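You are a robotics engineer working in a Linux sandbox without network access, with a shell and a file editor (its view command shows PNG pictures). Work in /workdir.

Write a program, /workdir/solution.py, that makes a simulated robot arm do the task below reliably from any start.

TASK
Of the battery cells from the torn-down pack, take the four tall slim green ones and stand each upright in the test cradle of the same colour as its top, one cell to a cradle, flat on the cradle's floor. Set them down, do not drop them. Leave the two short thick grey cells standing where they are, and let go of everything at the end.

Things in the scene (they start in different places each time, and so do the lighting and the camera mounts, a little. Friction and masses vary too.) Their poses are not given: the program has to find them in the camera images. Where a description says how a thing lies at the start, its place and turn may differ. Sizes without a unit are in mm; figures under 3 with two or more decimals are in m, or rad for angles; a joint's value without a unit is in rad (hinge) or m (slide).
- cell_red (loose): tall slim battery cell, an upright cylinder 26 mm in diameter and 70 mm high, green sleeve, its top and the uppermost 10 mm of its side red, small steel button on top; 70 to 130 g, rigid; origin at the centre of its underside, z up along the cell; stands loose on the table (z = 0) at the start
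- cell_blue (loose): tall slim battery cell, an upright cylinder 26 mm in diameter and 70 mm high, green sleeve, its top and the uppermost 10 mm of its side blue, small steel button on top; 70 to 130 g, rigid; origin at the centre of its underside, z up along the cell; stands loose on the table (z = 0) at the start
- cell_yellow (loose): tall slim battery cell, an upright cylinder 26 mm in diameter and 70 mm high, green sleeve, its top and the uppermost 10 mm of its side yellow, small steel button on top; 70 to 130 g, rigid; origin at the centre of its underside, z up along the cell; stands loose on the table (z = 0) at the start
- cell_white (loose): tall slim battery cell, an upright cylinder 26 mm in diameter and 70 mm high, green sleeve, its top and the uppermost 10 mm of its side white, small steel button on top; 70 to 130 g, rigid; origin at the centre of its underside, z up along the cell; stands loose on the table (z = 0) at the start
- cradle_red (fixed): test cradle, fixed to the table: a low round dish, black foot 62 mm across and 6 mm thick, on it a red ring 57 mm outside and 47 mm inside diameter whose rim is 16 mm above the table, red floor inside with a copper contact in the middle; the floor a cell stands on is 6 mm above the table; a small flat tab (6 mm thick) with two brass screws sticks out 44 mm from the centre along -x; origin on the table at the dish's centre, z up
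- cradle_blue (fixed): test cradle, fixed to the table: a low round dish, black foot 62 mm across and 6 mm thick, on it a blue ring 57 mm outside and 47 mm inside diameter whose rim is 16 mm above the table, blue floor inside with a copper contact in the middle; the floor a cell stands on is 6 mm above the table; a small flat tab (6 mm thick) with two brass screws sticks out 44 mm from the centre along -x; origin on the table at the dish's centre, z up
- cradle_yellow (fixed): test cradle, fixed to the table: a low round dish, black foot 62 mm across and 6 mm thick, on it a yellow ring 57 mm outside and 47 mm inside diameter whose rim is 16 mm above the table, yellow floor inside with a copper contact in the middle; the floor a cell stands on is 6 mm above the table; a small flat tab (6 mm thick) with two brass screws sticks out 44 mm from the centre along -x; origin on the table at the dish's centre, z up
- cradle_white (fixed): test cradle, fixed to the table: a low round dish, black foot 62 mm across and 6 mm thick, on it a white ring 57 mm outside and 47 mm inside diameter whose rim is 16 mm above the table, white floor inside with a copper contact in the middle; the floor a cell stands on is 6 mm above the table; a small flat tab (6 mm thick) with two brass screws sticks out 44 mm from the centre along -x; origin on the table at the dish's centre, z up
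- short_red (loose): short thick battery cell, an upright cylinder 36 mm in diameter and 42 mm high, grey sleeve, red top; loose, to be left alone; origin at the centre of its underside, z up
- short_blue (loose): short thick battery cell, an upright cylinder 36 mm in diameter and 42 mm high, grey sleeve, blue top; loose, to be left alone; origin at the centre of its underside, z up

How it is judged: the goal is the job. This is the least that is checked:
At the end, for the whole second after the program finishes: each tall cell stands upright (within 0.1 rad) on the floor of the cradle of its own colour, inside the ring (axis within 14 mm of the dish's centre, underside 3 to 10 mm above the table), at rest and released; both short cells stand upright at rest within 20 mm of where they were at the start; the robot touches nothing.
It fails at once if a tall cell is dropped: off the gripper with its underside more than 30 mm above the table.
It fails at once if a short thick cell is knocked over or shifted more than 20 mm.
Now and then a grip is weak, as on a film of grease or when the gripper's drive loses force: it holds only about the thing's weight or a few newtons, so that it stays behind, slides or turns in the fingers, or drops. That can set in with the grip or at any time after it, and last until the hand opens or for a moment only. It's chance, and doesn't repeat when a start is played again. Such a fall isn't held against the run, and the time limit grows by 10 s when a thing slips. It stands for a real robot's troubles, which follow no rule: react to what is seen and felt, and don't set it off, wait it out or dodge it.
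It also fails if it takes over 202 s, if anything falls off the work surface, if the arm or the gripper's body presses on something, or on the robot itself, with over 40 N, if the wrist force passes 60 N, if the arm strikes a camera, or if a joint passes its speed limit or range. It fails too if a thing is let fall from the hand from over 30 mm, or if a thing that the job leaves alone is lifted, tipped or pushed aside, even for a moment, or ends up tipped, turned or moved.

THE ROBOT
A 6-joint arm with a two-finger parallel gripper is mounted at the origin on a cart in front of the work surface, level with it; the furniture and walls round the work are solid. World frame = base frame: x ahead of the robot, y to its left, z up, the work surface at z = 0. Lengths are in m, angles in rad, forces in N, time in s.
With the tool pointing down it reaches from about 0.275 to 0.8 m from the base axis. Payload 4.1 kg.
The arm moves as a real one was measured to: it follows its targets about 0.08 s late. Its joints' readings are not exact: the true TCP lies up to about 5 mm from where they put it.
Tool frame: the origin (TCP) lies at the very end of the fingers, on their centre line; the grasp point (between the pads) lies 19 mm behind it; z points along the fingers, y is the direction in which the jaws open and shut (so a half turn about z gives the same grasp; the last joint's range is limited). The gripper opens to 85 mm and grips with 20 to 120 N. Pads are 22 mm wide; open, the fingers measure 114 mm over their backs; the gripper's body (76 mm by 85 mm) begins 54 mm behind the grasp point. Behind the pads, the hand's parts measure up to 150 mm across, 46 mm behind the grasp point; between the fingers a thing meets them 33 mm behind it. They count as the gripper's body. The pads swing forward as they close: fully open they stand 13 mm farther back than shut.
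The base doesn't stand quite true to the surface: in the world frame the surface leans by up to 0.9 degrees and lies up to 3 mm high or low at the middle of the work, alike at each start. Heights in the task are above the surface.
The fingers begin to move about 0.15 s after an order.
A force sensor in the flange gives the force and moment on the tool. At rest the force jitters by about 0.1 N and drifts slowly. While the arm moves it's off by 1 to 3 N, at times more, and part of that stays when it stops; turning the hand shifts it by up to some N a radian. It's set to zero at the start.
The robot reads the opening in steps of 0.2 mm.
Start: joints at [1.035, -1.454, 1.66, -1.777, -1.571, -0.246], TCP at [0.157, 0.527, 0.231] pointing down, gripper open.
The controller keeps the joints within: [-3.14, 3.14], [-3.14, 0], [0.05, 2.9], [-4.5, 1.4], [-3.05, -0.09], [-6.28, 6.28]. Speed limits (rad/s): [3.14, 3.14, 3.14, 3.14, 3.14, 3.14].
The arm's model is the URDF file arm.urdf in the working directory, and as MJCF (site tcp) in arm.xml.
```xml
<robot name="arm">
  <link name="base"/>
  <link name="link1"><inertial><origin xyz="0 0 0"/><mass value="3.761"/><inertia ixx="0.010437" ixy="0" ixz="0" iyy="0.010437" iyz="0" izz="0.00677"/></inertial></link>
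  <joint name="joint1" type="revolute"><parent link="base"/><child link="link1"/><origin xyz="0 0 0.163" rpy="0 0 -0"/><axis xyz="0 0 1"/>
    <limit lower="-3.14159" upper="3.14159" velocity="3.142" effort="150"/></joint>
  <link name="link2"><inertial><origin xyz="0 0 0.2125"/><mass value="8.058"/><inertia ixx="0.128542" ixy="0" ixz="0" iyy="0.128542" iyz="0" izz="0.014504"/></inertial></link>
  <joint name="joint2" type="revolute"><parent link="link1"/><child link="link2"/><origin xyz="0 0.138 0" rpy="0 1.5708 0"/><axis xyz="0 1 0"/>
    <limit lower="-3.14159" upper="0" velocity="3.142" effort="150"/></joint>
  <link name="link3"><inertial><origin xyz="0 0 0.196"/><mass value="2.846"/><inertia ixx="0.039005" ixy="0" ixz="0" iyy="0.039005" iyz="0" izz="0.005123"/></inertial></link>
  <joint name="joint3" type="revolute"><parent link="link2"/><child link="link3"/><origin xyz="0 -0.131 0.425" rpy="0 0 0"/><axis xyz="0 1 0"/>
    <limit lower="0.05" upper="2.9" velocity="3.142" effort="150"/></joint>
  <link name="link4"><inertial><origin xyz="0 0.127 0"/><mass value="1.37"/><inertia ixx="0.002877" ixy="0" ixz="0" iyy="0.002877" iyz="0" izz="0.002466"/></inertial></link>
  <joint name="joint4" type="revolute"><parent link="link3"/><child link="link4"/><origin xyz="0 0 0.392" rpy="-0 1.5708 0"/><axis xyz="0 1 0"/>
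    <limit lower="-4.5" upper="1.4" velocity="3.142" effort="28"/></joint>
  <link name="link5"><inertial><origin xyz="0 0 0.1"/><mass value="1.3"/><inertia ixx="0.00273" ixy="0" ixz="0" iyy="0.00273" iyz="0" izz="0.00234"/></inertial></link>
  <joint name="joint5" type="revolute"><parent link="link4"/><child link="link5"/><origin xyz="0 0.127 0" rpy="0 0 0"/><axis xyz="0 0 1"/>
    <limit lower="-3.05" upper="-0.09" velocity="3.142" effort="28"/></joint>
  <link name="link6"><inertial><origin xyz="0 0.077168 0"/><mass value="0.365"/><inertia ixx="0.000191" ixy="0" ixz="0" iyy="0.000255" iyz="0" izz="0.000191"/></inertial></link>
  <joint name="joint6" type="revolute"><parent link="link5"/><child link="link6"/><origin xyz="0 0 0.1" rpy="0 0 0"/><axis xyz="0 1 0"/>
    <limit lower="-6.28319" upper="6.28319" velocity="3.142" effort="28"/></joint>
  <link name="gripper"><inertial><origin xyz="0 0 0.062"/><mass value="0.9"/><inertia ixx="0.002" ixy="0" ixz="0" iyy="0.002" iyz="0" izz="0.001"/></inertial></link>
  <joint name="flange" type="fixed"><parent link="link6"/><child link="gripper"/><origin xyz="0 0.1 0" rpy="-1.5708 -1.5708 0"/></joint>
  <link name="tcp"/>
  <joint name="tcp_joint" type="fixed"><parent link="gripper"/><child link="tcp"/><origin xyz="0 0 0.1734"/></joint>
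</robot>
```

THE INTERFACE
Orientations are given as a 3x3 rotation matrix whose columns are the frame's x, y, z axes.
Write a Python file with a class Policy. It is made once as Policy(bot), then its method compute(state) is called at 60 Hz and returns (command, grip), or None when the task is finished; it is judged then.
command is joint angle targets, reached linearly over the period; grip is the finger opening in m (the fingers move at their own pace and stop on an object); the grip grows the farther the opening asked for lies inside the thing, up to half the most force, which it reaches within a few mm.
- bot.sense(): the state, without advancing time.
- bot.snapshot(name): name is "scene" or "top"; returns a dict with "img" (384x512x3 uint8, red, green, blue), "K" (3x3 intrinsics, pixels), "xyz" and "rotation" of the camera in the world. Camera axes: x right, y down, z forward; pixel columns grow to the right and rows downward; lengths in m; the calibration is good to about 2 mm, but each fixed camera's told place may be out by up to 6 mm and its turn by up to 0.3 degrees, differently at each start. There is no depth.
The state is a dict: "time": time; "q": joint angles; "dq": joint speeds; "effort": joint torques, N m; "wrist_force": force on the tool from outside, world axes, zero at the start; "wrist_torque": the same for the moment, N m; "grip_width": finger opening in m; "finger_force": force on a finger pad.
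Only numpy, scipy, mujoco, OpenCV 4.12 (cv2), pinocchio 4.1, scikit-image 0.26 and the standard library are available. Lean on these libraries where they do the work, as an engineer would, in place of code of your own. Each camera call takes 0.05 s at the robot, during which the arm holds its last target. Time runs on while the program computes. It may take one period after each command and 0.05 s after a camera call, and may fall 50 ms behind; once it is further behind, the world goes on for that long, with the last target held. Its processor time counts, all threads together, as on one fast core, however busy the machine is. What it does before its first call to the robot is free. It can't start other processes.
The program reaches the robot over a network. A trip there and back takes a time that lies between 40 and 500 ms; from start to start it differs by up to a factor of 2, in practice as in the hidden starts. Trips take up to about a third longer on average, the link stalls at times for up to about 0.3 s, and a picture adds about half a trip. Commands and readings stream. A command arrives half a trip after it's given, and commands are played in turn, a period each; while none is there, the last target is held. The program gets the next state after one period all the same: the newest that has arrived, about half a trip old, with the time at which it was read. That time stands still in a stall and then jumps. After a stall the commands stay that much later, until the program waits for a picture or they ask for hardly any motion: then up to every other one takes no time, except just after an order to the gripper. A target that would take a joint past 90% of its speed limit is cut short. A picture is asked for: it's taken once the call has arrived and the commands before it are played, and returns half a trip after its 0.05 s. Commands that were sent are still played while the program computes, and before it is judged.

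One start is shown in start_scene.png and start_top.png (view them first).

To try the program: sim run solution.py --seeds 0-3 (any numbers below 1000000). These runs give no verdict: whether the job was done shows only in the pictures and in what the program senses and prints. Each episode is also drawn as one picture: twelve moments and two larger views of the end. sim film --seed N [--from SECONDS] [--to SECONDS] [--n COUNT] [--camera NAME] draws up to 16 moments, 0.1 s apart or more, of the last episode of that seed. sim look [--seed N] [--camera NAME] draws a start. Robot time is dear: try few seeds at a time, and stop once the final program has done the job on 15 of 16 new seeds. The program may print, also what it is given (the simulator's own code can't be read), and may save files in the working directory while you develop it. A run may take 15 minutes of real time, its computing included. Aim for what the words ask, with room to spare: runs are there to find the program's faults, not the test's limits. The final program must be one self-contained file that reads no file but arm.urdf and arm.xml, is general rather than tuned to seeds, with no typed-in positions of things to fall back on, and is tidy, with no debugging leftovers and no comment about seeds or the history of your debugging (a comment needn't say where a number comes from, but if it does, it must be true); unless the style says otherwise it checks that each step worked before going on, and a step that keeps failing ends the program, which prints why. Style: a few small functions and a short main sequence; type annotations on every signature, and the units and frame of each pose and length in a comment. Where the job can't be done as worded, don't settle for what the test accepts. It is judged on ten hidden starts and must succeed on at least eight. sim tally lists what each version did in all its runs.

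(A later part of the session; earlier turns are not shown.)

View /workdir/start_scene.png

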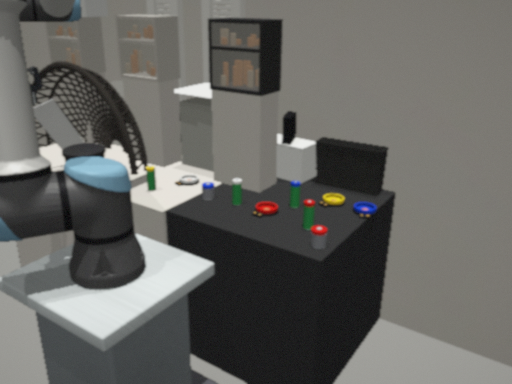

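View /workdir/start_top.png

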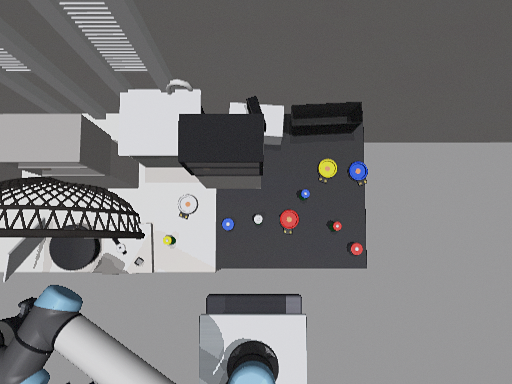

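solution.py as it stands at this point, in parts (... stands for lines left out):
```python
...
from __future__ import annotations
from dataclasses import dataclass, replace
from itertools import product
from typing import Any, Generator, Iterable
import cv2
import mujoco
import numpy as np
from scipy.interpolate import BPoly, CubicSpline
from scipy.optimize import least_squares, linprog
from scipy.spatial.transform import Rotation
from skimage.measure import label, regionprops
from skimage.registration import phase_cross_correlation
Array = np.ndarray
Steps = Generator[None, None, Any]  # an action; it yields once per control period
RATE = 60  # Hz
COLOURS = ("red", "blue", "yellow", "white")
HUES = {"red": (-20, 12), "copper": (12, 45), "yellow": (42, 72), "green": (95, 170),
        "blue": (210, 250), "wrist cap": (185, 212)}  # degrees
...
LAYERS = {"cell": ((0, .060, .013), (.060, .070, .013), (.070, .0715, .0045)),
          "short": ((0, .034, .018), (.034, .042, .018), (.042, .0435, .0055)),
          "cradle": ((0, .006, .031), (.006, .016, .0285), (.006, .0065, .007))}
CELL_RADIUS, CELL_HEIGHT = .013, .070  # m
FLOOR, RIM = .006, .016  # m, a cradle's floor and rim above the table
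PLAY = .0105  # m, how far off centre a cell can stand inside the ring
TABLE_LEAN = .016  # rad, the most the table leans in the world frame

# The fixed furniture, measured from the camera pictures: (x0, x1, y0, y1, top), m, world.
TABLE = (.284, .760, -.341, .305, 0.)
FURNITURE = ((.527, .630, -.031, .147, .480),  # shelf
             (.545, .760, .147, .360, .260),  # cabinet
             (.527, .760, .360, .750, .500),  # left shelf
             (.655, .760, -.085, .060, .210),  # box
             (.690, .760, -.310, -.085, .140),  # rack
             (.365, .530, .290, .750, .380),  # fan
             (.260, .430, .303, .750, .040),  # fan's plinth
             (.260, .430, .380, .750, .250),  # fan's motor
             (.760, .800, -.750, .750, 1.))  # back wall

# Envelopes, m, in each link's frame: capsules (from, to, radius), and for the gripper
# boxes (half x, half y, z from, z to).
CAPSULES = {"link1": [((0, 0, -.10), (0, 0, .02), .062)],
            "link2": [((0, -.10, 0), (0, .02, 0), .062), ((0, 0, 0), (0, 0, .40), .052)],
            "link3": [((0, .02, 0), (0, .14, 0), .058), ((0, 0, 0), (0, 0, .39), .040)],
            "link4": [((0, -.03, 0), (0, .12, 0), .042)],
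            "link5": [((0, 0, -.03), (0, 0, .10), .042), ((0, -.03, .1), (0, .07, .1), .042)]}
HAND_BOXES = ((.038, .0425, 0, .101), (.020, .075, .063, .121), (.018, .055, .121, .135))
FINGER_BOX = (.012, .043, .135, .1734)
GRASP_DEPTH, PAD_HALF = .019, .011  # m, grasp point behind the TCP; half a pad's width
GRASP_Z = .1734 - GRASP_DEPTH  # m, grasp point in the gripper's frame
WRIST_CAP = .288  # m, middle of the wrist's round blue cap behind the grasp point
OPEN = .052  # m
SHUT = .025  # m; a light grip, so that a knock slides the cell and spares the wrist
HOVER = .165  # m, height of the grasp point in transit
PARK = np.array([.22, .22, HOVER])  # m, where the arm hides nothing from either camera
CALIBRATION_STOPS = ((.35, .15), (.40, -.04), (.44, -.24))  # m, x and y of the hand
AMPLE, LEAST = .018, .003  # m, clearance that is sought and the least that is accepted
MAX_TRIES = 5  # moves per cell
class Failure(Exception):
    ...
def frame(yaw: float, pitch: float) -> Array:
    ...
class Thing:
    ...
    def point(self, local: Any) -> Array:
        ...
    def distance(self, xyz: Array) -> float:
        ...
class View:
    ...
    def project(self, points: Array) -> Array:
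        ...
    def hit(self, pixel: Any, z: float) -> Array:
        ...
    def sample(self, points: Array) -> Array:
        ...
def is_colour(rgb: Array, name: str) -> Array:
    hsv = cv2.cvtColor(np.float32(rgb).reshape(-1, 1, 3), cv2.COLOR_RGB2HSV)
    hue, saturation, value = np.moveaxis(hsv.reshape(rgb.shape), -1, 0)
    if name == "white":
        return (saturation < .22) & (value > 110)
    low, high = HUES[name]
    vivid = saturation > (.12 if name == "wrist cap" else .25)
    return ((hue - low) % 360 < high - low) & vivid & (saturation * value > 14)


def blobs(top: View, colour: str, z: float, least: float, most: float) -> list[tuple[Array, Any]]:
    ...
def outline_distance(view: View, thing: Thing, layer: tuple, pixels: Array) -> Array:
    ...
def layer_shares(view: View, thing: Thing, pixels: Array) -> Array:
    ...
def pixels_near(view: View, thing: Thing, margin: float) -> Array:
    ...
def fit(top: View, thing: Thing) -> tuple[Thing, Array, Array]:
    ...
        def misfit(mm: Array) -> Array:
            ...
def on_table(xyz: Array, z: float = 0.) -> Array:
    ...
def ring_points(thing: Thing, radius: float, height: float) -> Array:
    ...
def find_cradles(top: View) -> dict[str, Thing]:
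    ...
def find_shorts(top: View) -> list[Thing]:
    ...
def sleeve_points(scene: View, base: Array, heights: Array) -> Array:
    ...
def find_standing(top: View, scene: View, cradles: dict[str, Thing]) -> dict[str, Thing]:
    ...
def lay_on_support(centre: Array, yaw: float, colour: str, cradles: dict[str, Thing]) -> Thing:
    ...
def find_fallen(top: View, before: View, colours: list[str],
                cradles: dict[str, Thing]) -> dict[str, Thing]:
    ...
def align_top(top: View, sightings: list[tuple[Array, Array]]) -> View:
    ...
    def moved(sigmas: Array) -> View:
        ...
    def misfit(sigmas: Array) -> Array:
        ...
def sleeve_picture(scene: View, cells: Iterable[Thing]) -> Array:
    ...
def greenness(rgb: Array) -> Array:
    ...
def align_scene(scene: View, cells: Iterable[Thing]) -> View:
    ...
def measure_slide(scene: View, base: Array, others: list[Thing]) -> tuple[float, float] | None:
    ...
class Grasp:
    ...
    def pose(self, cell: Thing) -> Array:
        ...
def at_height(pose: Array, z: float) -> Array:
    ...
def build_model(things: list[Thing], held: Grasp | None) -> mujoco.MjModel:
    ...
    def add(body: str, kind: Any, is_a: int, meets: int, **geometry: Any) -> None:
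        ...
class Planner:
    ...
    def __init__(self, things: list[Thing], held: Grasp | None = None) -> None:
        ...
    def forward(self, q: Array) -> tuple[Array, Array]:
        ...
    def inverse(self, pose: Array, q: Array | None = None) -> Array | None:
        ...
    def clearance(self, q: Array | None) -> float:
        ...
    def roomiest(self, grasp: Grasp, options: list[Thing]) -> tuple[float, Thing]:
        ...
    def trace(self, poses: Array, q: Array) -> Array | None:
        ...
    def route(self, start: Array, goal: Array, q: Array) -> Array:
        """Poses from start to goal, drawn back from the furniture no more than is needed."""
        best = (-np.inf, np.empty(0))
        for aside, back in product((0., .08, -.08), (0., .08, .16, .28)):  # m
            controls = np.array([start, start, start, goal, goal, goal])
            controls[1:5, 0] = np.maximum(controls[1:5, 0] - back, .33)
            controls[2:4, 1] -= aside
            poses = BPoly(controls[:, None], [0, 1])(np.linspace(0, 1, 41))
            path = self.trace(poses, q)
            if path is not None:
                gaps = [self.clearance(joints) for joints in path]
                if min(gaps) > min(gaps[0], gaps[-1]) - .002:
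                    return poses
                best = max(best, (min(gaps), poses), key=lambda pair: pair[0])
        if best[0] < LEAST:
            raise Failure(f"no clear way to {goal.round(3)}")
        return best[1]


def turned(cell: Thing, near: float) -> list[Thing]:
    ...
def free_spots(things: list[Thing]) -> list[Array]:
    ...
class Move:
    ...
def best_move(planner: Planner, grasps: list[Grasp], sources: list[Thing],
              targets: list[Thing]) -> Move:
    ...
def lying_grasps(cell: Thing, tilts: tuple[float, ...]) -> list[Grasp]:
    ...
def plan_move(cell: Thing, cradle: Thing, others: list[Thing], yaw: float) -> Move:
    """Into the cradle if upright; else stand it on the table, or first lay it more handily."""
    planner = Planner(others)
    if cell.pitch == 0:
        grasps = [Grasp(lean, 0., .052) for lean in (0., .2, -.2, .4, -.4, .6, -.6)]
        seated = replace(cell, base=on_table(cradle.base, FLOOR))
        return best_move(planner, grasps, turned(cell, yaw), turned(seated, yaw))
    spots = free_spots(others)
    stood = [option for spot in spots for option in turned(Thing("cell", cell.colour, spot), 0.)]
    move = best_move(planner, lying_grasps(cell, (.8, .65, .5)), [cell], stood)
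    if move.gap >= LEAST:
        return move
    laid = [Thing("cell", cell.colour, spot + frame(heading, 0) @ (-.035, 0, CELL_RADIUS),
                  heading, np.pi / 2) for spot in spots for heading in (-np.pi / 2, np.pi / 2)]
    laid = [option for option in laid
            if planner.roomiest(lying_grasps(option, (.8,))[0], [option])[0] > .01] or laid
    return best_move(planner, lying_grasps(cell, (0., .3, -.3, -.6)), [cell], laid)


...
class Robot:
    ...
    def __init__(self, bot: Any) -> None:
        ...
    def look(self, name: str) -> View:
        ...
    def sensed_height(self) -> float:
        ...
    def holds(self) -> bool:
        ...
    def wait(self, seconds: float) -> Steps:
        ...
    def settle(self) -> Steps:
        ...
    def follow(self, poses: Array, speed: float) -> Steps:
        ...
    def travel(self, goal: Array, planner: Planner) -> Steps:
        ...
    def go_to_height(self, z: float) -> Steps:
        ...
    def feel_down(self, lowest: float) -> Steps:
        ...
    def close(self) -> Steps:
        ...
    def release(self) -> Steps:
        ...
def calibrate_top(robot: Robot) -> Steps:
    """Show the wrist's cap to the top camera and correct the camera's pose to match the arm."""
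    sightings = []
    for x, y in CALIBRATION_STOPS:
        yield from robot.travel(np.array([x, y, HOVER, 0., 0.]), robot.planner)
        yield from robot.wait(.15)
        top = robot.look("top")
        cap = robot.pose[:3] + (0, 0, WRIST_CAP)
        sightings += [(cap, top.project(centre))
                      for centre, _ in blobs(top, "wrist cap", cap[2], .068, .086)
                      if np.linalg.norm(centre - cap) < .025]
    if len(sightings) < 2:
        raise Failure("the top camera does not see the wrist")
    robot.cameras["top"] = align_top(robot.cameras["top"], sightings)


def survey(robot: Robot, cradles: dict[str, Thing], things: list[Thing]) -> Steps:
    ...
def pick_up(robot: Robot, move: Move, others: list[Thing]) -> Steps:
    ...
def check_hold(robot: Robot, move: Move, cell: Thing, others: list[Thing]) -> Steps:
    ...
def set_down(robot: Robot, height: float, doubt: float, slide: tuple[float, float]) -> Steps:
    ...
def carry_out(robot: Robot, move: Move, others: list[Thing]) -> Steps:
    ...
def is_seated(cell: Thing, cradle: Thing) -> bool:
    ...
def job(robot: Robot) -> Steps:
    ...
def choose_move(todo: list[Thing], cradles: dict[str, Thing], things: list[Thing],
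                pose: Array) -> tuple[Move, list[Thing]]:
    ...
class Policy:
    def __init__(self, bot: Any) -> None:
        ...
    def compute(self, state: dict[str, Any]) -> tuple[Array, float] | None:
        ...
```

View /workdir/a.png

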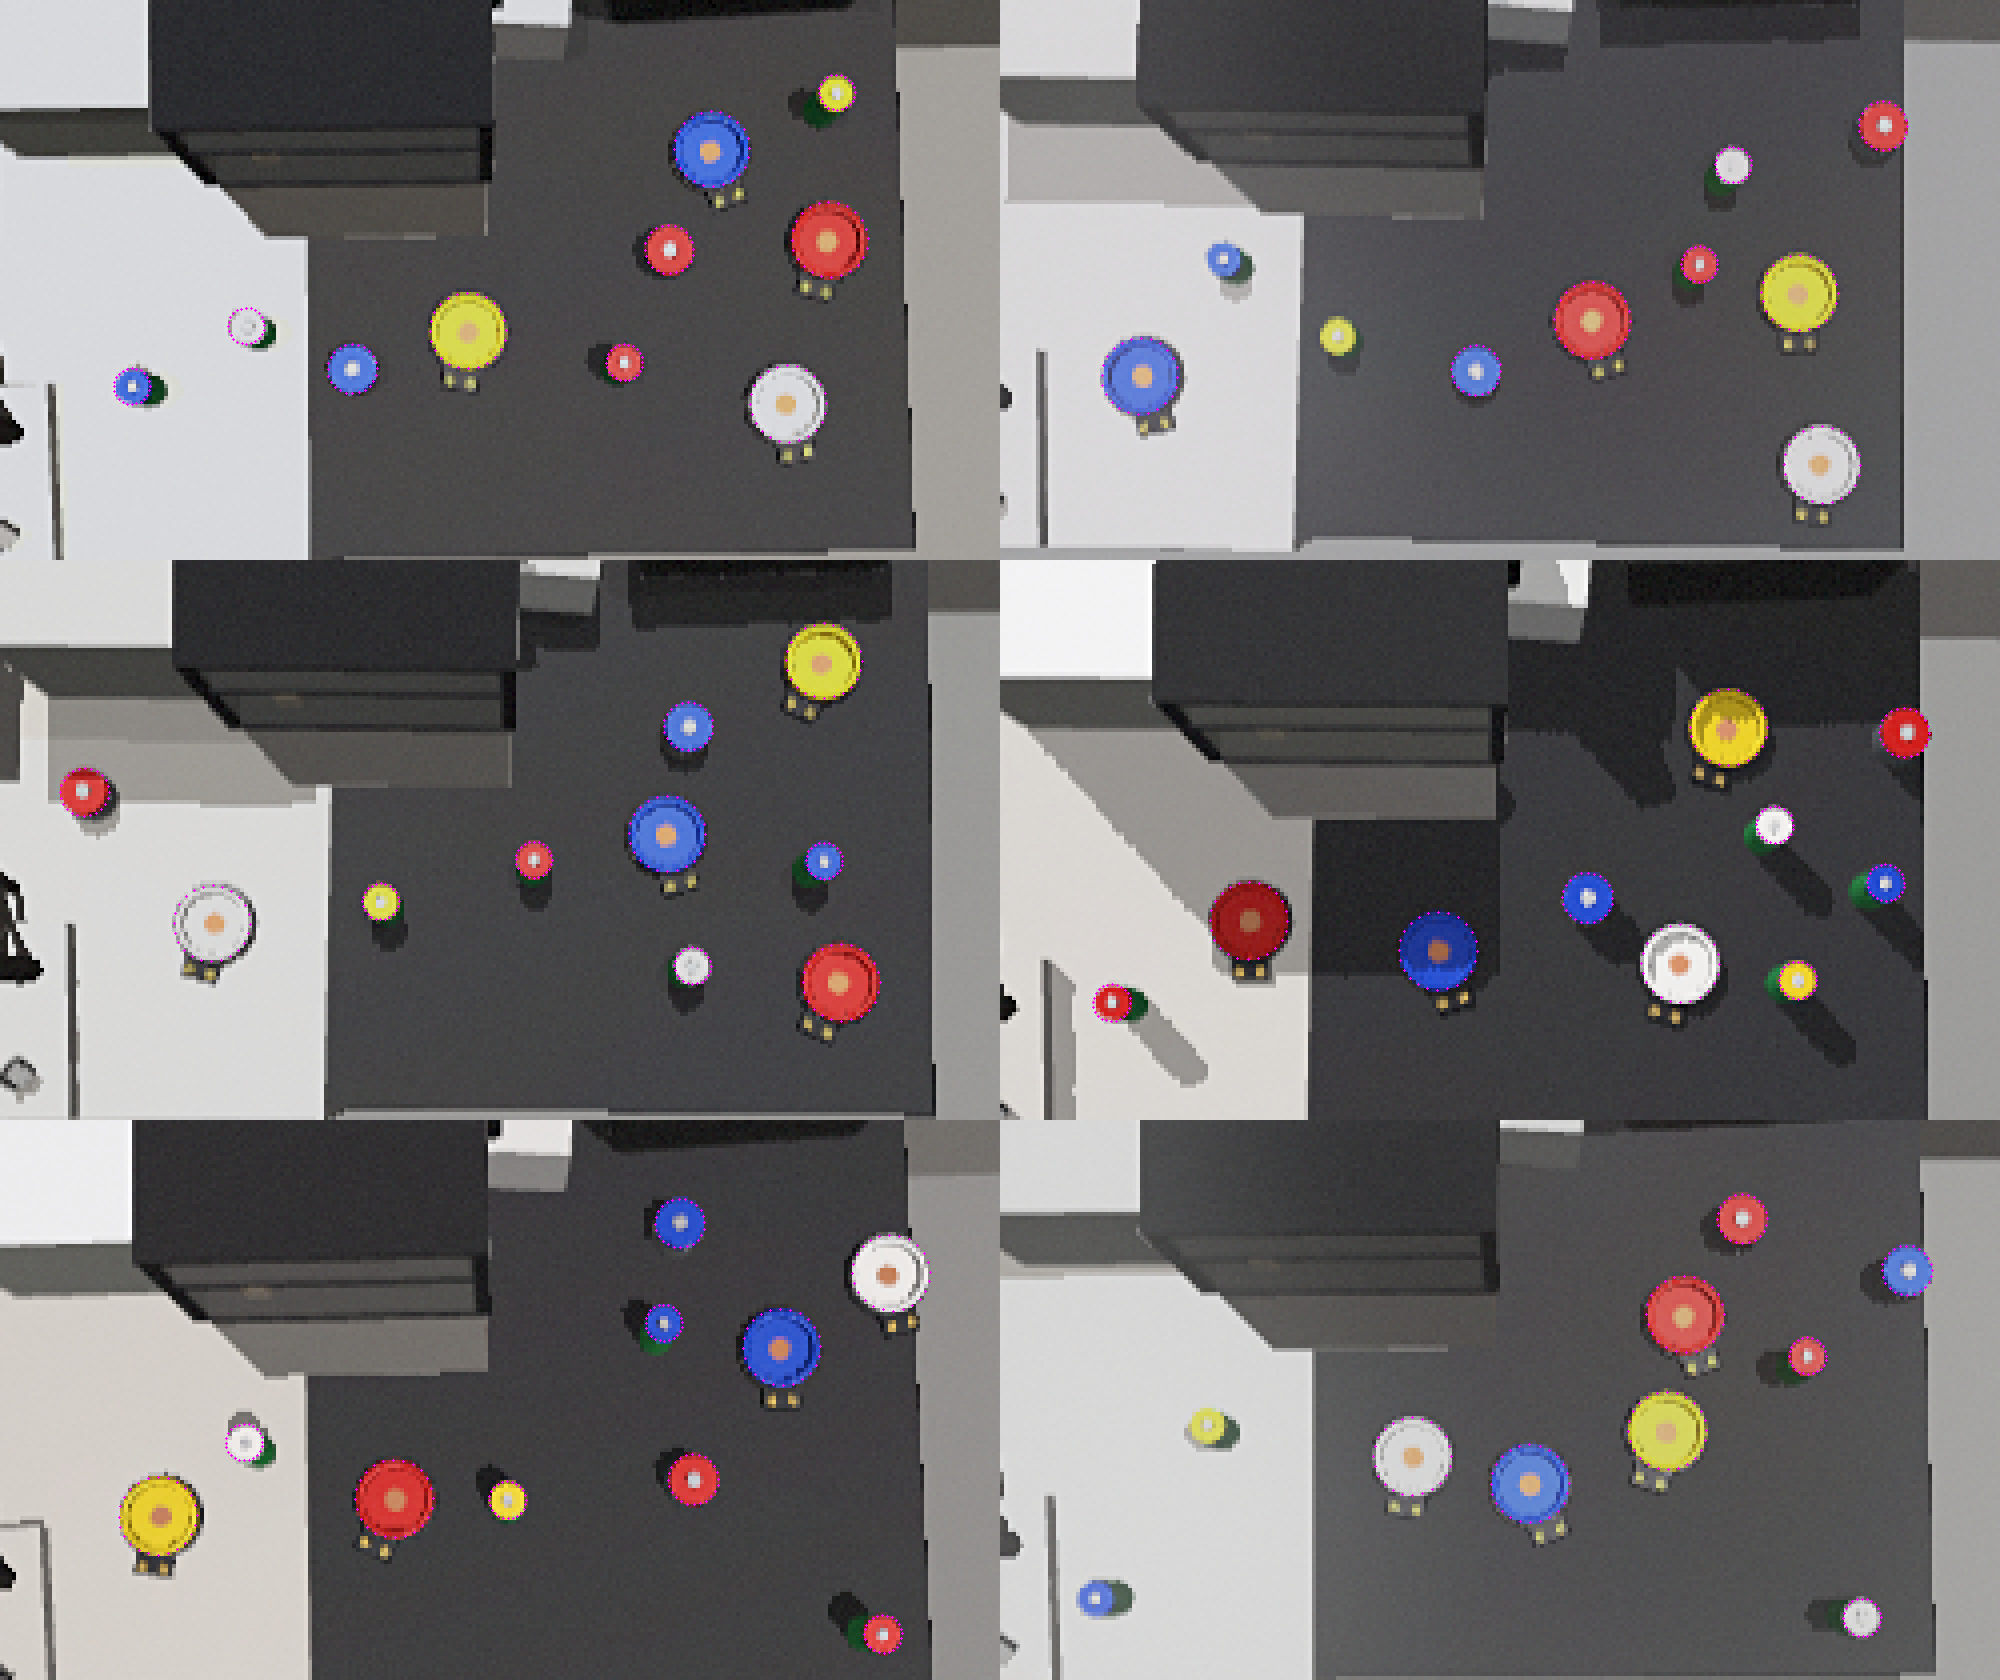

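```bash
cd /workdir; cat > t5.py <<'E'
from solution import *
import pickle,glob
np.set_printoptions(precision=3,suppress=True,linewidth=200)
F=sorted(glob.glob('cap/*')); out=[]
for X in (.385,.44):
  acc=0
  for f in F:
    d=pickle.load(open(f,'rb')); s=View(**d['scene'])
    z,y=np.mgrid[.40:-.02:-.0005,.65:.25:-.0005]
    P=np.stack([0*y+X,y,z],-1); U=s.project(P).astype(np.float32)
    acc=acc+cv2.remap(s.img,U,None,1).astype(float)/len(F)
  im=(255*(acc/255)**.7).astype(np.uint8)[...,::-1].copy()
  for yy in np.arange(.25,.65,.05): c=int((.65-yy)/.0005); cv2.line(im,(c,0),(c,900),(0,160,255)); cv2.putText(im,'%.2f'%yy,(c-35,12),0,.4,(0,0,255))
  for zz in np.arange(0,.4,.05): c=int((.4-zz)/.0005); cv2.line(im,(0,c),(900,c),(0,160,255)); cv2.putText(im,'%.2f'%zz,(0,c),0,.4,(0,0,255))
  out.append(im)
cv2.imwrite('a.png',np.hstack(out))
acc=0
for f in F:
    d=pickle.load(open(f,'rb')); s=View(**d['top'])
    x,y=np.mgrid[.60:.24:-.0005,.65:.2:-.0005]
    U=s.project(np.stack([x,y,0*x+.1],-1)).astype(np.float32); acc=acc+cv2.remap(s.img,U,None,1).astype(float)/len(F)
im=acc.astype(np.uint8)[...,::-1].copy()
for yy in np.arange(.25,.65,.05): c=int((.65-yy)/.0005); cv2.line(im,(c,0),(c,900),(0,160,255)); cv2.putText(im,'%.2f'%yy,(c-35,12),0,.4,(0,0,255))
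for zz in np.arange(.25,.6,.05): c=int((.6-zz)/.0005); cv2.line(im,(0,c),(900,c),(0,160,255)); cv2.putText(im,'%.2f'%zz,(0,c),0,.4,(0,0,255))
cv2.imwrite('b.png',im)
for i in (6,15):
    d=pickle.load(open(F[i],'rb')); top=View(**d['top'])
    for c in COLOURS:
        for p,_ in blobs(top,c,.07,.022,.031): print(i,c,*fit(top,Thing('cell','',on_table(p)))[1],fit(top,Thing('cell','',on_table(p)))[2])
E
python t5.py
```

View /workdir/a.png

View /workdir/b.png

```text
6 red [39.011 68.399 41.931] [205.29   82.459  78.687] [205.799 193.394 194.334] [14.896 46.711  4.995]
6 blue [74.492 91.627 78.137] [103.126 131.367 210.188] [202.648 202.689 212.49 ] [20.682 46.956  5.2  ]
6 yellow [60.781 79.912 65.908] [208.114 207.332  95.135] [212.444 209.772 200.284] [ 8.872 46.409  5.228]
6 white [37.675 68.936 41.267] [206.122 204.607 206.038] [211.18  209.819 211.289] [22.269 48.322  5.327]
15 red [38.554 59.229 39.117] [201.705  92.589  87.438] [207.152 196.034 195.498] [24.681 50.604  5.239]
15 blue [ 87.966 103.555  90.221] [103.266 126.543 207.694] [198.159 201.147 212.015] [31.77  52.622  5.889]
15 yellow [81.92  98.32  85.218] [210.182 209.861 101.629] [210.889 208.119 185.951] [23.858 51.263  5.831]
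15 white [45.038 65.028 47.843] [203.01  203.094 202.617] [208.217 207.894 207.689] [22.992 54.008  6.19 ]
```

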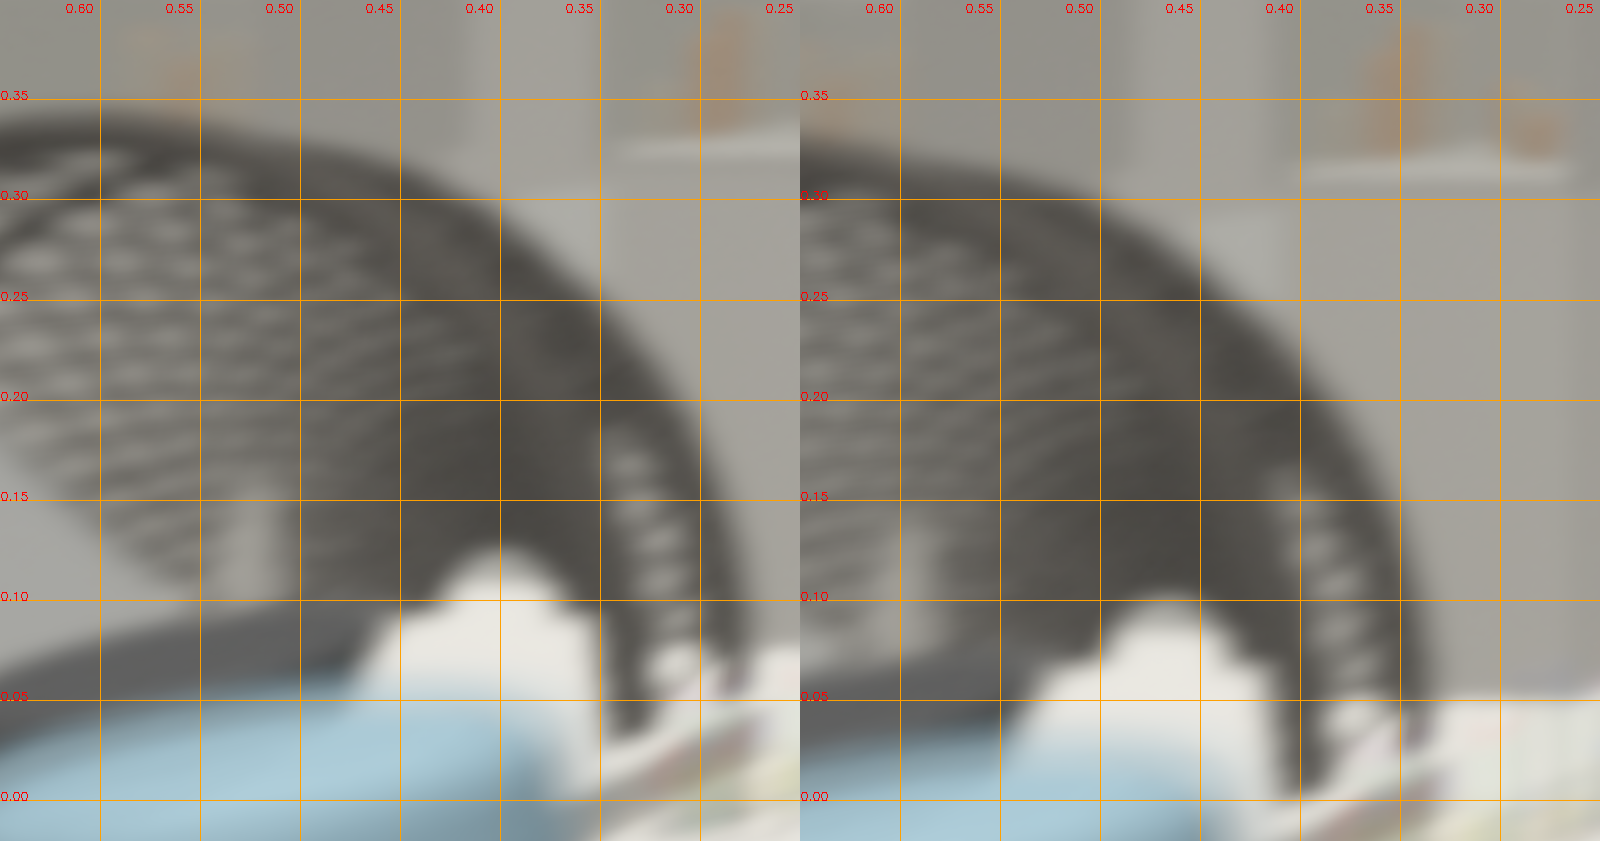

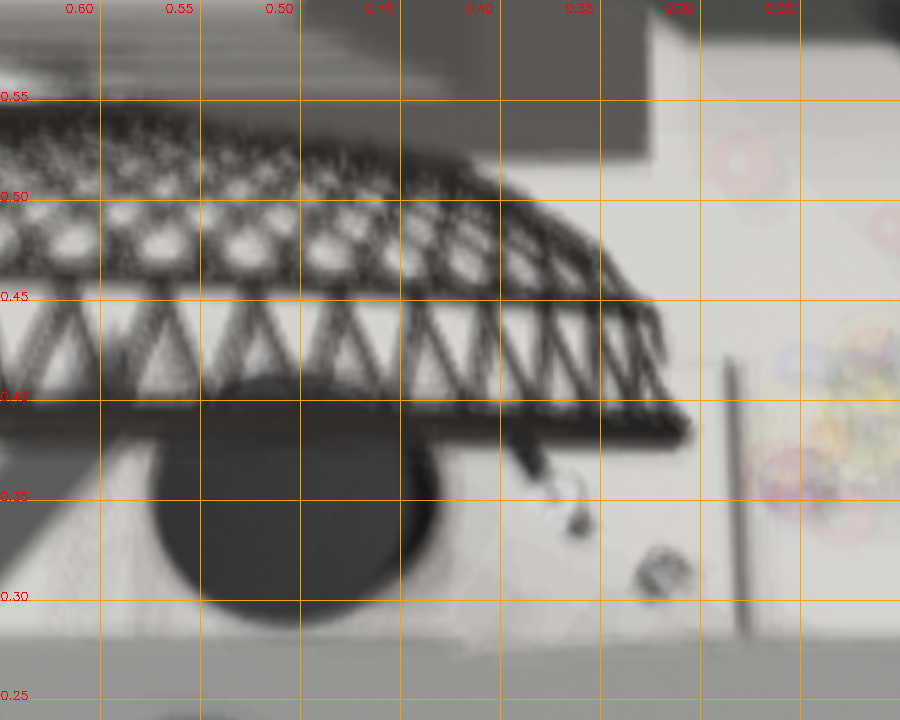

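```bash
cd /workdir; python - <<'E'
s=open('solution.py').read()
s=s.replace("(.365, .530, .290, .750, .380),  # fan","(.372, .540, .311, .750, .350),  # fan")
s=s.replace("(.260, .430, .303, .750, .040)","(.270, .425, .298, .750, .030)").replace("(.260, .430, .380, .750, .250)","(.270, .425, .350, .750, .250)")
s=s.replace("TABLE = (.284, .760, -.341, .305, 0.)","TABLE = (.284, .760, -.341, .350, 0.)")
s=s.replace("""(.12 if name == "wrist cap" else .25)""","""(.1 if name in ("green", "wrist cap") else .25)""").replace("(saturation * value > 14)","(saturation * value > 11)")
open('solution.py','w').write(s)
E
OMP_NUM_THREADS=1 python t4.py | grep -v "gap 0.018.*0.018 0.018 0.018"; sim run solution.py --seeds 0-3
```

```text
0 4 2 4 0.17 0.28 0.04 [ 3.8 -0.2]
1 4 2 4 0.16 0.25 0.03 [ 0.4 -0.6]
2 4 2 4 0.16 0.25 0.02 [-3.  -0.6]
3 4 2 4 0.16 0.24 0.02 [-3.   0.6]
4 4 2 4 0.15 0.25 0.02 [ 0.2 -0.8]
    red [0.489 0.211 0.   ] [ 0.478 -0.232  0.   ] lean 0.2 gap 0.018 yaw 2.88 2.88 [0.016 0.018 0.018] 0.02 0.04
seed 0: ran (2.69 s, 0.06 s of it while the program computed)
  peaks (forces smoothed over 0.04 s; joint_speed as a share of its limit): {'wrist_N': 0.04, 'joint_speed': 0.0}
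  printed:
    Stopped: no clear way to [0.35  0.15  0.165 0.    0.   ]
seed 1: ran (2.73 s, 0.06 s of it while the program computed)
  peaks (forces smoothed over 0.04 s; joint_speed as a share of its limit): {'wrist_N': 0.04, 'joint_speed': 0.0}
  printed:
    Stopped: no clear way to [0.35  0.15  0.165 0.    0.   ]
seed 2: ran (2.68 s, 0.07 s of it while the program computed)
  peaks (forces smoothed over 0.04 s; joint_speed as a share of its limit): {'wrist_N': 0.04, 'joint_speed': 0.0}
  printed:
    Stopped: no clear way to [0.35  0.15  0.165 0.    0.   ]
seed 3: ran (2.13 s, 0.07 s of it while the program computed)
  peaks (forces smoothed over 0.04 s; joint_speed as a share of its limit): {'wrist_N': 0.04, 'joint_speed': 0.0}
  printed:
    Stopped: no clear way to [0.35  0.15  0.165 0.    0.   ]
4 run
Traceback (most recent call last):
  File "/workdir/t4.py", line 22, in <module>
    q=P.inverse(s); g.append(min(P.clearance(x) for x in P.trace(P.route(s,e,q),q)))
                                                                 ~~~~~~~^^^^^^^
  File "/workdir/solution.py", line 479, in route
    raise Failure(f"no clear way to {goal.round(3)}")
solution.Failure: no clear way to [0.394 0.231 0.165 0.785 0.   ]
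```

```bash
cd /workdir; wc -l solution.py; python - <<'E'
s=open('solution.py').read()
s=s.replace("""            controls[1:5, 0] = np.maximum(controls[1:5, 0] - back, .33)
            controls[2:4, 1] -= aside
""","""            controls[1:5, 0] -= np.clip(controls[1:5, 0] - .31, 0, back)
            controls[1:5, 1] -= aside
""")
open('solution.py','w').write(s)
E
OMP_NUM_THREADS=1 python t4.py | grep -v "gap 0.018.*0.018 0.018 0.018"
cat > t6.py <<'E'
from solution import *
import time
np.set_printoptions(precision=3,suppress=True,linewidth=200)
rng=np.random.default_rng(0)
def ok(p,L):
    if np.hypot(*p)<.41 or np.hypot(*p)>.69: return False
    if any(np.hypot(p[0]-np.clip(p[0],a,b),p[1]-np.clip(p[1],c,d))<(.036 if t>.1 else .028) for a,b,c,d,t in FURNITURE): return False
    if p[0]>.51 and p[1]>-.12: return False
    return all(np.linalg.norm(p-l)>.072 for l in L)
P=Planner([]); q=np.array([1.035,-1.454,1.66,-1.777,-1.571,-.246]); pt,R=P.forward(q); pose=np.r_[pt,np.arctan2(R[1,0],R[0,0]),0]
for x,y in CALIBRATION_STOPS:
    r=P.route(pose,np.array([x,y,HOVER,0,0]),q); path=P.trace(r,q); print(min(map(P.clearance,path)),np.hypot(r[:,0],r[:,1]).min()); pose=r[-1]; q=path[-1]
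G=[]
for it in range(150):
    L=[]
    while len(L)<10:
        p=rng.uniform([.32,-.32],[.65,.275])
        if ok(p,L): L.append(p)
    cr={c:Thing('cradle',c,np.r_[L[i],0]) for i,c in enumerate(COLOURS)}; ce={c:Thing('cell',c,np.r_[L[4+i],0]) for i,c in enumerate(COLOURS)}
    fx=[*cr.values(),*[Thing('short','red',np.r_[p,0]) for p in L[8:]]]
    park=np.r_[PARK,0,0]; q=P.inverse(park)
    try:
      while todo:=[c for k,c in ce.items() if not is_seated(c,cr[k])]:
        m,oth=choose_move(todo,cr,[*fx,*ce.values()],park); g=[]
        a=at_height(m.grasp.pose(m.source),HOVER); b=at_height(m.grasp.pose(m.target),HOVER)
        for s,e,Q in((park,a,Planner(oth+[m.source])),(a,b,Planner(oth,m.grasp)),(b,park,Planner(oth))):
            r=Q.route(s,e,q); path=Q.trace(r,q); g.append(min(map(Q.clearance,path))); q=path[-1]
            assert abs(q-Q.inverse(e)).max()<.01,(q,Q.inverse(e))
        G.append([m.gap,*g,m.grasp.lean]); ce[m.source.colour]=replace(m.target,yaw=0.)
        if min(G[-1][:4])<.008: print(it,m.source.base,m.target.base,np.array(G[-1]))
    except Failure as e: print(it,e,[(c.base,cr[c.colour].base) for c in todo],a,b)
G=np.array(G); print(np.percentile(G,[1,5,20,50],axis=0),np.unique(G[:,4],return_counts=True))
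E
OMP_NUM_THREADS=1 python t6.py
```

```text
801 solution.py
0 4 2 4 0.18 0.29 0.03 [ 3.8 -0.2]
1 4 2 4 0.15 0.24 0.02 [ 0.4 -0.6]
2 4 2 4 0.15 0.23 0.02 [-3.  -0.6]
3 4 2 4 0.15 0.24 0.02 [-3.   0.6]
4 4 2 4 0.15 0.25 0.02 [ 0.2 -0.8]
    red [0.489 0.211 0.   ] [ 0.478 -0.232  0.   ] lean 0.2 gap 0.018 yaw 2.88 2.88 [0.016 0.018 0.018] 0.02 0.04
5 4 2 4 0.15 0.25 0.02 [-0.6 -0.4]
6 4 2 4 0.16 0.25 0.02 [-2.  -2.4]
    blue [0.488 0.16  0.   ] [0.404 0.228 0.   ] lean 0.6 gap 0.018 yaw 2.62 -1.31 [0.018 0.006 0.018] 0.06 0.11
7 4 2 4 0.15 0.23 0.02 [ 0.2 -2. ]
8 4 2 4 0.14 0.23 0.02 [-0.6  0.6]
    yellow [ 0.47  -0.041  0.   ] [ 0.379 -0.193  0.   ] lean 0.2 gap 0.016 yaw 2.88 2.88 [0.018 0.018 0.018] 0.05 0.04
9 4 2 4 0.15 0.24 0.02 [-2.2 -0.8]
10 4 2 4 0.16 0.24 0.02 [ 1.  -2.2]
    white [0.423 0.058 0.   ] [0.384 0.256 0.   ] lean 0.2 gap 0.018 yaw 0.79 -1.57 [0.018 0.016 0.018] 0.02 0.06
11 4 2 4 0.16 0.25 0.02 [1.8 0.2]
12 4 2 4 0.15 0.24 0.02 [-0.2  0.8]
13 4 2 4 0.16 0.25 0.02 [-0.2 -0.6]
    yellow [ 0.59  -0.188  0.   ] [0.385 0.275 0.   ] lean 0.4 gap 0.016 yaw -2.36 -1.57 [0.018 0.018 0.018] 0.06 0.07
14 4 2 4 0.16 0.25 0.02 [-0.2 -1.4]
15 4 2 4 0.15 0.25 0.02 [ 2.8 -0.4]
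Traceback (most recent call last):
  File "/workdir/t6.py", line 12, in <module>
    r=P.route(pose,np.array([x,y,HOVER,0,0]),q); path=P.trace(r,q); print(min(map(P.clearance,path)),np.hypot(r[:,0],r[:,1]).min()); pose=r[-1]; q=path[-1]
  File "/workdir/solution.py", line 479, in route
    raise Failure(f"no clear way to {goal.round(3)}")
solution.Failure: no clear way to [0.35  0.15  0.165 0.    0.   ]
```

```bash
cd /workdir; python - <<'E'
s=open('solution.py').read()
s=s.replace("(0., .2, -.2, .4, -.4, .6, -.6)","(0., -.2, -.4, -.6)")
s=s.replace("""    sightings = []
    for x, y in CALIBRATION_STOPS:""","""    sightings = []
    yield from robot.travel(np.r_[PARK, 0., 0.], robot.planner)
    for x, y in CALIBRATION_STOPS:""")
open('solution.py','w').write(s)
s=open('t6.py').read()
s=s.replace("in CALIBRATION_STOPS","in (PARK[:2],*CALIBRATION_STOPS)")
open('t6.py','w').write(s)
E
OMP_NUM_THREADS=1 python t6.py
```

```text
0.018 0.3111269837220809
0.018 0.3111269837220809
0.018 0.3766549705927762
0.018 0.4019950248448356
0 no clear way to [ 0.499  0.236  0.165  0.524 -0.6  ] [(array([0.469, 0.154, 0.   ]), array([0.499, 0.236, 0.   ]))] [ 0.469  0.154  0.165  0.    -0.6  ] [ 0.499  0.236  0.165  0.524 -0.6  ]
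9 [0.465 0.272 0.   ] [ 0.357 -0.224  0.006] [ 0.005  0.005  0.005  0.018 -0.2  ]
20 [ 0.612 -0.14   0.   ] [0.39  0.224 0.006] [ 0.018 -1.041 -1.041  0.018  0.   ]
25 there is no room for the hand to move any cell that is left [(array([ 0.363, -0.24 ,  0.   ]), array([0.471, 0.272, 0.   ]))] [ 0.506 -0.242  0.165  0.     0.   ] [ 0.48  -0.08   0.165  0.262  0.   ]
28 there is no room for the hand to move any cell that is left [(array([ 0.483, -0.047,  0.   ]), array([0.507, 0.272, 0.   ]))] [ 0.365 -0.296  0.165  0.     0.   ] [0.418 0.057 0.165 0.    0.   ]
37 there is no room for the hand to move any cell that is left [(array([0.503, 0.258, 0.   ]), array([0.4  , 0.269, 0.   ]))] [ 0.64  -0.252  0.165  0.    -0.2  ] [ 0.43   0.04   0.165  0.    -0.2  ]
38 there is no room for the hand to move any cell that is left [(array([0.489, 0.077, 0.   ]), array([0.503, 0.247, 0.   ]))] [ 0.595 -0.12   0.165  0.785 -0.2  ] [ 0.487 -0.314  0.165  0.785 -0.2  ]
41 there is no room for the hand to move any cell that is left [(array([0.456, 0.131, 0.   ]), array([0.493, 0.274, 0.   ]))] [ 0.573 -0.302  0.165  0.524  0.   ] [0.384 0.166 0.165 0.262 0.   ]
45 no clear way to [ 0.476  0.23   0.165  0.785 -0.6  ] [(array([0.476, 0.23 , 0.   ]), array([ 0.595, -0.237,  0.   ])), (array([ 0.503, -0.127,  0.   ]), array([ 0.408, -0.211,  0.   ])), (array([ 0.412, -0.286,  0.   ]), array([ 0.65 , -0.163,  0.   ]))] [ 0.476  0.23   0.165  0.785 -0.6  ] [ 0.595 -0.237  0.165  0.785 -0.6  ]
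46 no clear way to [0.382 0.218 0.165 0.524 0.   ] [(array([ 0.62, -0.18,  0.  ]), array([0.382, 0.218, 0.   ]))] [ 0.62  -0.18   0.165  0.     0.   ] [0.382 0.218 0.165 0.524 0.   ]
49 there is no room for the hand to move any cell that is left [(array([0.502, 0.271, 0.   ]), array([ 0.477, -0.289,  0.   ]))] [ 0.6   -0.267  0.165  0.    -0.2  ] [ 0.645 -0.19   0.165  0.    -0.2  ]
52 [0.393 0.22  0.   ] [ 0.614 -0.27   0.006] [ 0.018 -0.251 -0.251  0.018  0.   ]
55 [ 0.42  -0.291  0.   ] [0.479 0.249 0.006] [ 0.005  0.018  0.005  0.005 -0.4  ]
58 there is no room for the hand to move any cell that is left [(array([0.505, 0.241, 0.   ]), array([ 0.425, -0.145,  0.   ]))] [ 0.509 -0.185  0.165 -0.524  0.   ] [ 0.406 -0.279  0.165 -0.524  0.   ]
61 there is no room for the hand to move any cell that is left [(array([0.48 , 0.262, 0.   ]), array([ 0.491, -0.275,  0.   ]))] [ 0.619 -0.282  0.165  0.     0.   ] [ 0.515 -0.135  0.165  0.     0.   ]
71 there is no room for the hand to move any cell that is left [(array([0.504, 0.24 , 0.   ]), array([0.473, 0.144, 0.   ]))] [ 0.466 -0.236  0.165  0.     0.   ] [ 0.599 -0.13   0.165  0.     0.   ]
75 there is no room for the hand to move any cell that is left [(array([0.337, 0.238, 0.   ]), array([0.499, 0.247, 0.   ]))] [ 0.559 -0.25   0.165  0.     0.   ] [ 0.574 -0.165  0.165  0.     0.   ]
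76 [0.404 0.23  0.   ] [ 0.45  -0.004  0.006] [ 0.018 -0.26  -0.261  0.018  0.   ]
83 there is no room for the hand to move any cell that is left [(array([0.471, 0.271, 0.   ]), array([0.482, 0.03 , 0.   ]))] [ 0.324 -0.311  0.165  0.     0.   ] [ 0.577 -0.274  0.165  0.     0.   ]
89 there is no room for the hand to move any cell that is left [(array([0.495, 0.272, 0.   ]), array([ 0.536, -0.137,  0.   ]))] [ 0.439 -0.092  0.165  0.     0.   ] [ 0.427 -0.295  0.165  0.262  0.   ]
91 there is no room for the hand to move any cell that is left [(array([0.494, 0.271, 0.   ]), array([ 0.604, -0.232,  0.   ]))] [ 0.377 -0.299  0.165  0.     0.   ] [ 0.469 -0.063  0.165  0.     0.   ]
92 no clear way to [ 0.47   0.224  0.165  0.785 -0.4  ] [(array([ 0.576, -0.281,  0.   ]), array([ 0.419, -0.246,  0.   ])), (array([0.47 , 0.224, 0.   ]), array([ 0.409, -0.05 ,  0.   ])), (array([ 0.516, -0.221,  0.   ]), array([ 0.59, -0.18,  0.  ])), (array([ 0.361, -0.296,  0.   ]), array([ 0.484, -0.016,  0.   ]))] [ 0.47   0.224  0.165  0.785 -0.4  ] [ 0.409 -0.05   0.165  0.785 -0.4  ]
93 [ 0.643 -0.138  0.   ] [ 0.508 -0.065  0.006] [ 0.008  0.008  0.008  0.012 -0.6  ]
93 there is no room for the hand to move any cell that is left [(array([ 0.543, -0.141,  0.   ]), array([0.498, 0.262, 0.   ]))] [ 0.643 -0.138  0.165  0.    -0.6  ] [ 0.508 -0.065  0.165  0.524 -0.6  ]
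100 there is no room for the hand to move any cell that is left [(array([ 0.522, -0.208,  0.   ]), array([0.507, 0.252, 0.   ]))] [ 0.486 -0.034  0.165  0.    -0.4  ] [ 0.45  -0.219  0.165  0.262 -0.4  ]
106 there is no room for the hand to move any cell that is left [(array([0.47 , 0.267, 0.   ]), array([ 0.477, -0.164,  0.   ]))] [ 0.435 -0.095  0.165  0.     0.   ] [ 0.6   -0.313  0.165  0.     0.   ]
108 there is no room for the hand to move any cell that is left [(array([0.506, 0.254, 0.   ]), array([ 0.472, -0.169,  0.   ]))] [ 0.545 -0.317  0.165  0.     0.   ] [ 0.429 -0.243  0.165  0.     0.   ]
109 there is no room for the hand to move any cell that is left [(array([0.495, 0.262, 0.   ]), array([ 0.498, -0.069,  0.   ]))] [ 0.483 -0.246  0.165  0.     0.   ] [ 0.628 -0.234  0.165  0.     0.   ]
110 [0.474 0.254 0.   ] [ 0.367 -0.187  0.006] [ 0.008  0.008  0.008  0.018 -0.6  ]
111 [ 0.536 -0.121  0.   ] [ 0.426 -0.223  0.006] [ 0.018 -0.197 -0.197  0.018  0.   ]
111 there is no room for the hand to move any cell that is left [(array([0.432, 0.127, 0.   ]), array([0.494, 0.273, 0.   ]))] [ 0.55  -0.271  0.165  0.     0.   ] [ 0.607 -0.188  0.165  0.     0.   ]
120 [0.435 0.072 0.   ] [ 0.617 -0.145  0.006] [ 0.018  0.018 -1.121 -1.121  0.   ]
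120 there is no room for the hand to move any cell that is left [(array([0.473, 0.258, 0.   ]), array([ 0.458, -0.222,  0.   ]))] [ 0.576 -0.212  0.165  1.047  0.   ] [0.452 0.176 0.165 0.524 0.   ]
123 [ 0.547 -0.124  0.   ] [0.341 0.251 0.006] [ 0.018 -0.251 -0.251  0.018  0.   ]
124 no clear way to [ 0.496  0.234  0.165  0.524 -0.6  ] [(array([ 0.61 , -0.225,  0.   ]), array([0.446, 0.135, 0.   ])), (array([ 0.457, -0.01 ,  0.   ]), array([ 0.508, -0.204,  0.   ])), (array([ 0.553, -0.126,  0.   ]), array([ 0.405, -0.108,  0.   ])), (array([0.496, 0.234, 0.   ]), array([ 0.382, -0.237,  0.   ]))] [ 0.496  0.234  0.165  0.524 -0.6  ] [ 0.382 -0.237  0.165  1.047 -0.6  ]
126 there is no room for the hand to move any cell that is left [(array([0.477, 0.27 , 0.   ]), array([ 0.629, -0.168,  0.   ]))] [ 0.411 -0.101  0.165  0.     0.   ] [ 0.486 -0.306  0.165  0.     0.   ]
127 there is no room for the hand to move any cell that is left [(array([0.509, 0.264, 0.   ]), array([ 0.582, -0.273,  0.   ]))] [ 0.497 -0.305  0.165  0.     0.   ] [ 0.45   0.082  0.165 -0.262  0.   ]
136 [ 0.628 -0.137  0.   ] [ 0.479 -0.065  0.006] [ 0.007 -1.119 -1.119  0.017  0.   ]
138 there is no room for the hand to move any cell that is left [(array([0.435, 0.156, 0.   ]), array([0.504, 0.236, 0.   ]))] [ 0.582 -0.283  0.165  0.     0.   ] [ 0.602 -0.165  0.165  0.     0.   ]
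140 [0.464 0.273 0.   ] [ 0.546 -0.205  0.006] [ 0.006  0.006  0.006  0.018 -0.2  ]
145 there is no room for the hand to move any cell that is left [(array([0.501, 0.255, 0.   ]), array([ 0.485, -0.039,  0.   ]))] [ 0.546 -0.286  0.165  0.    -0.4  ] [ 0.628 -0.156  0.165  0.524 -0.4  ]
146 [ 0.593 -0.225  0.   ] [0.495 0.235 0.006] [ 0.007  0.018  0.007  0.007 -0.4  ]
149 no clear way to [0.376 0.228 0.165 0.524 0.   ] [(array([0.376, 0.228, 0.   ]), array([ 0.532, -0.173,  0.   ])), (array([ 0.469, -0.   ,  0.   ]), array([ 0.419, -0.203,  0.   ])), (array([ 0.622, -0.122,  0.   ]), array([0.476, 0.162, 0.   ])), (array([ 0.582, -0.294,  0.   ]), array([ 0.628, -0.218,  0.   ]))] [0.376 0.228 0.165 0.524 0.   ] [ 0.532 -0.173  0.165  0.524  0.   ]
[[ 0.008 -0.08  -0.22   0.011 -0.6  ]
 [ 0.015  0.017  0.015  0.018 -0.4  ]
 [ 0.018  0.018  0.018  0.018 -0.2  ]
 [ 0.018  0.018  0.018  0.018  0.   ]] (array([-0.6, -0.4, -0.2,  0. ]), array([ 24,  57,  92, 386]))
```

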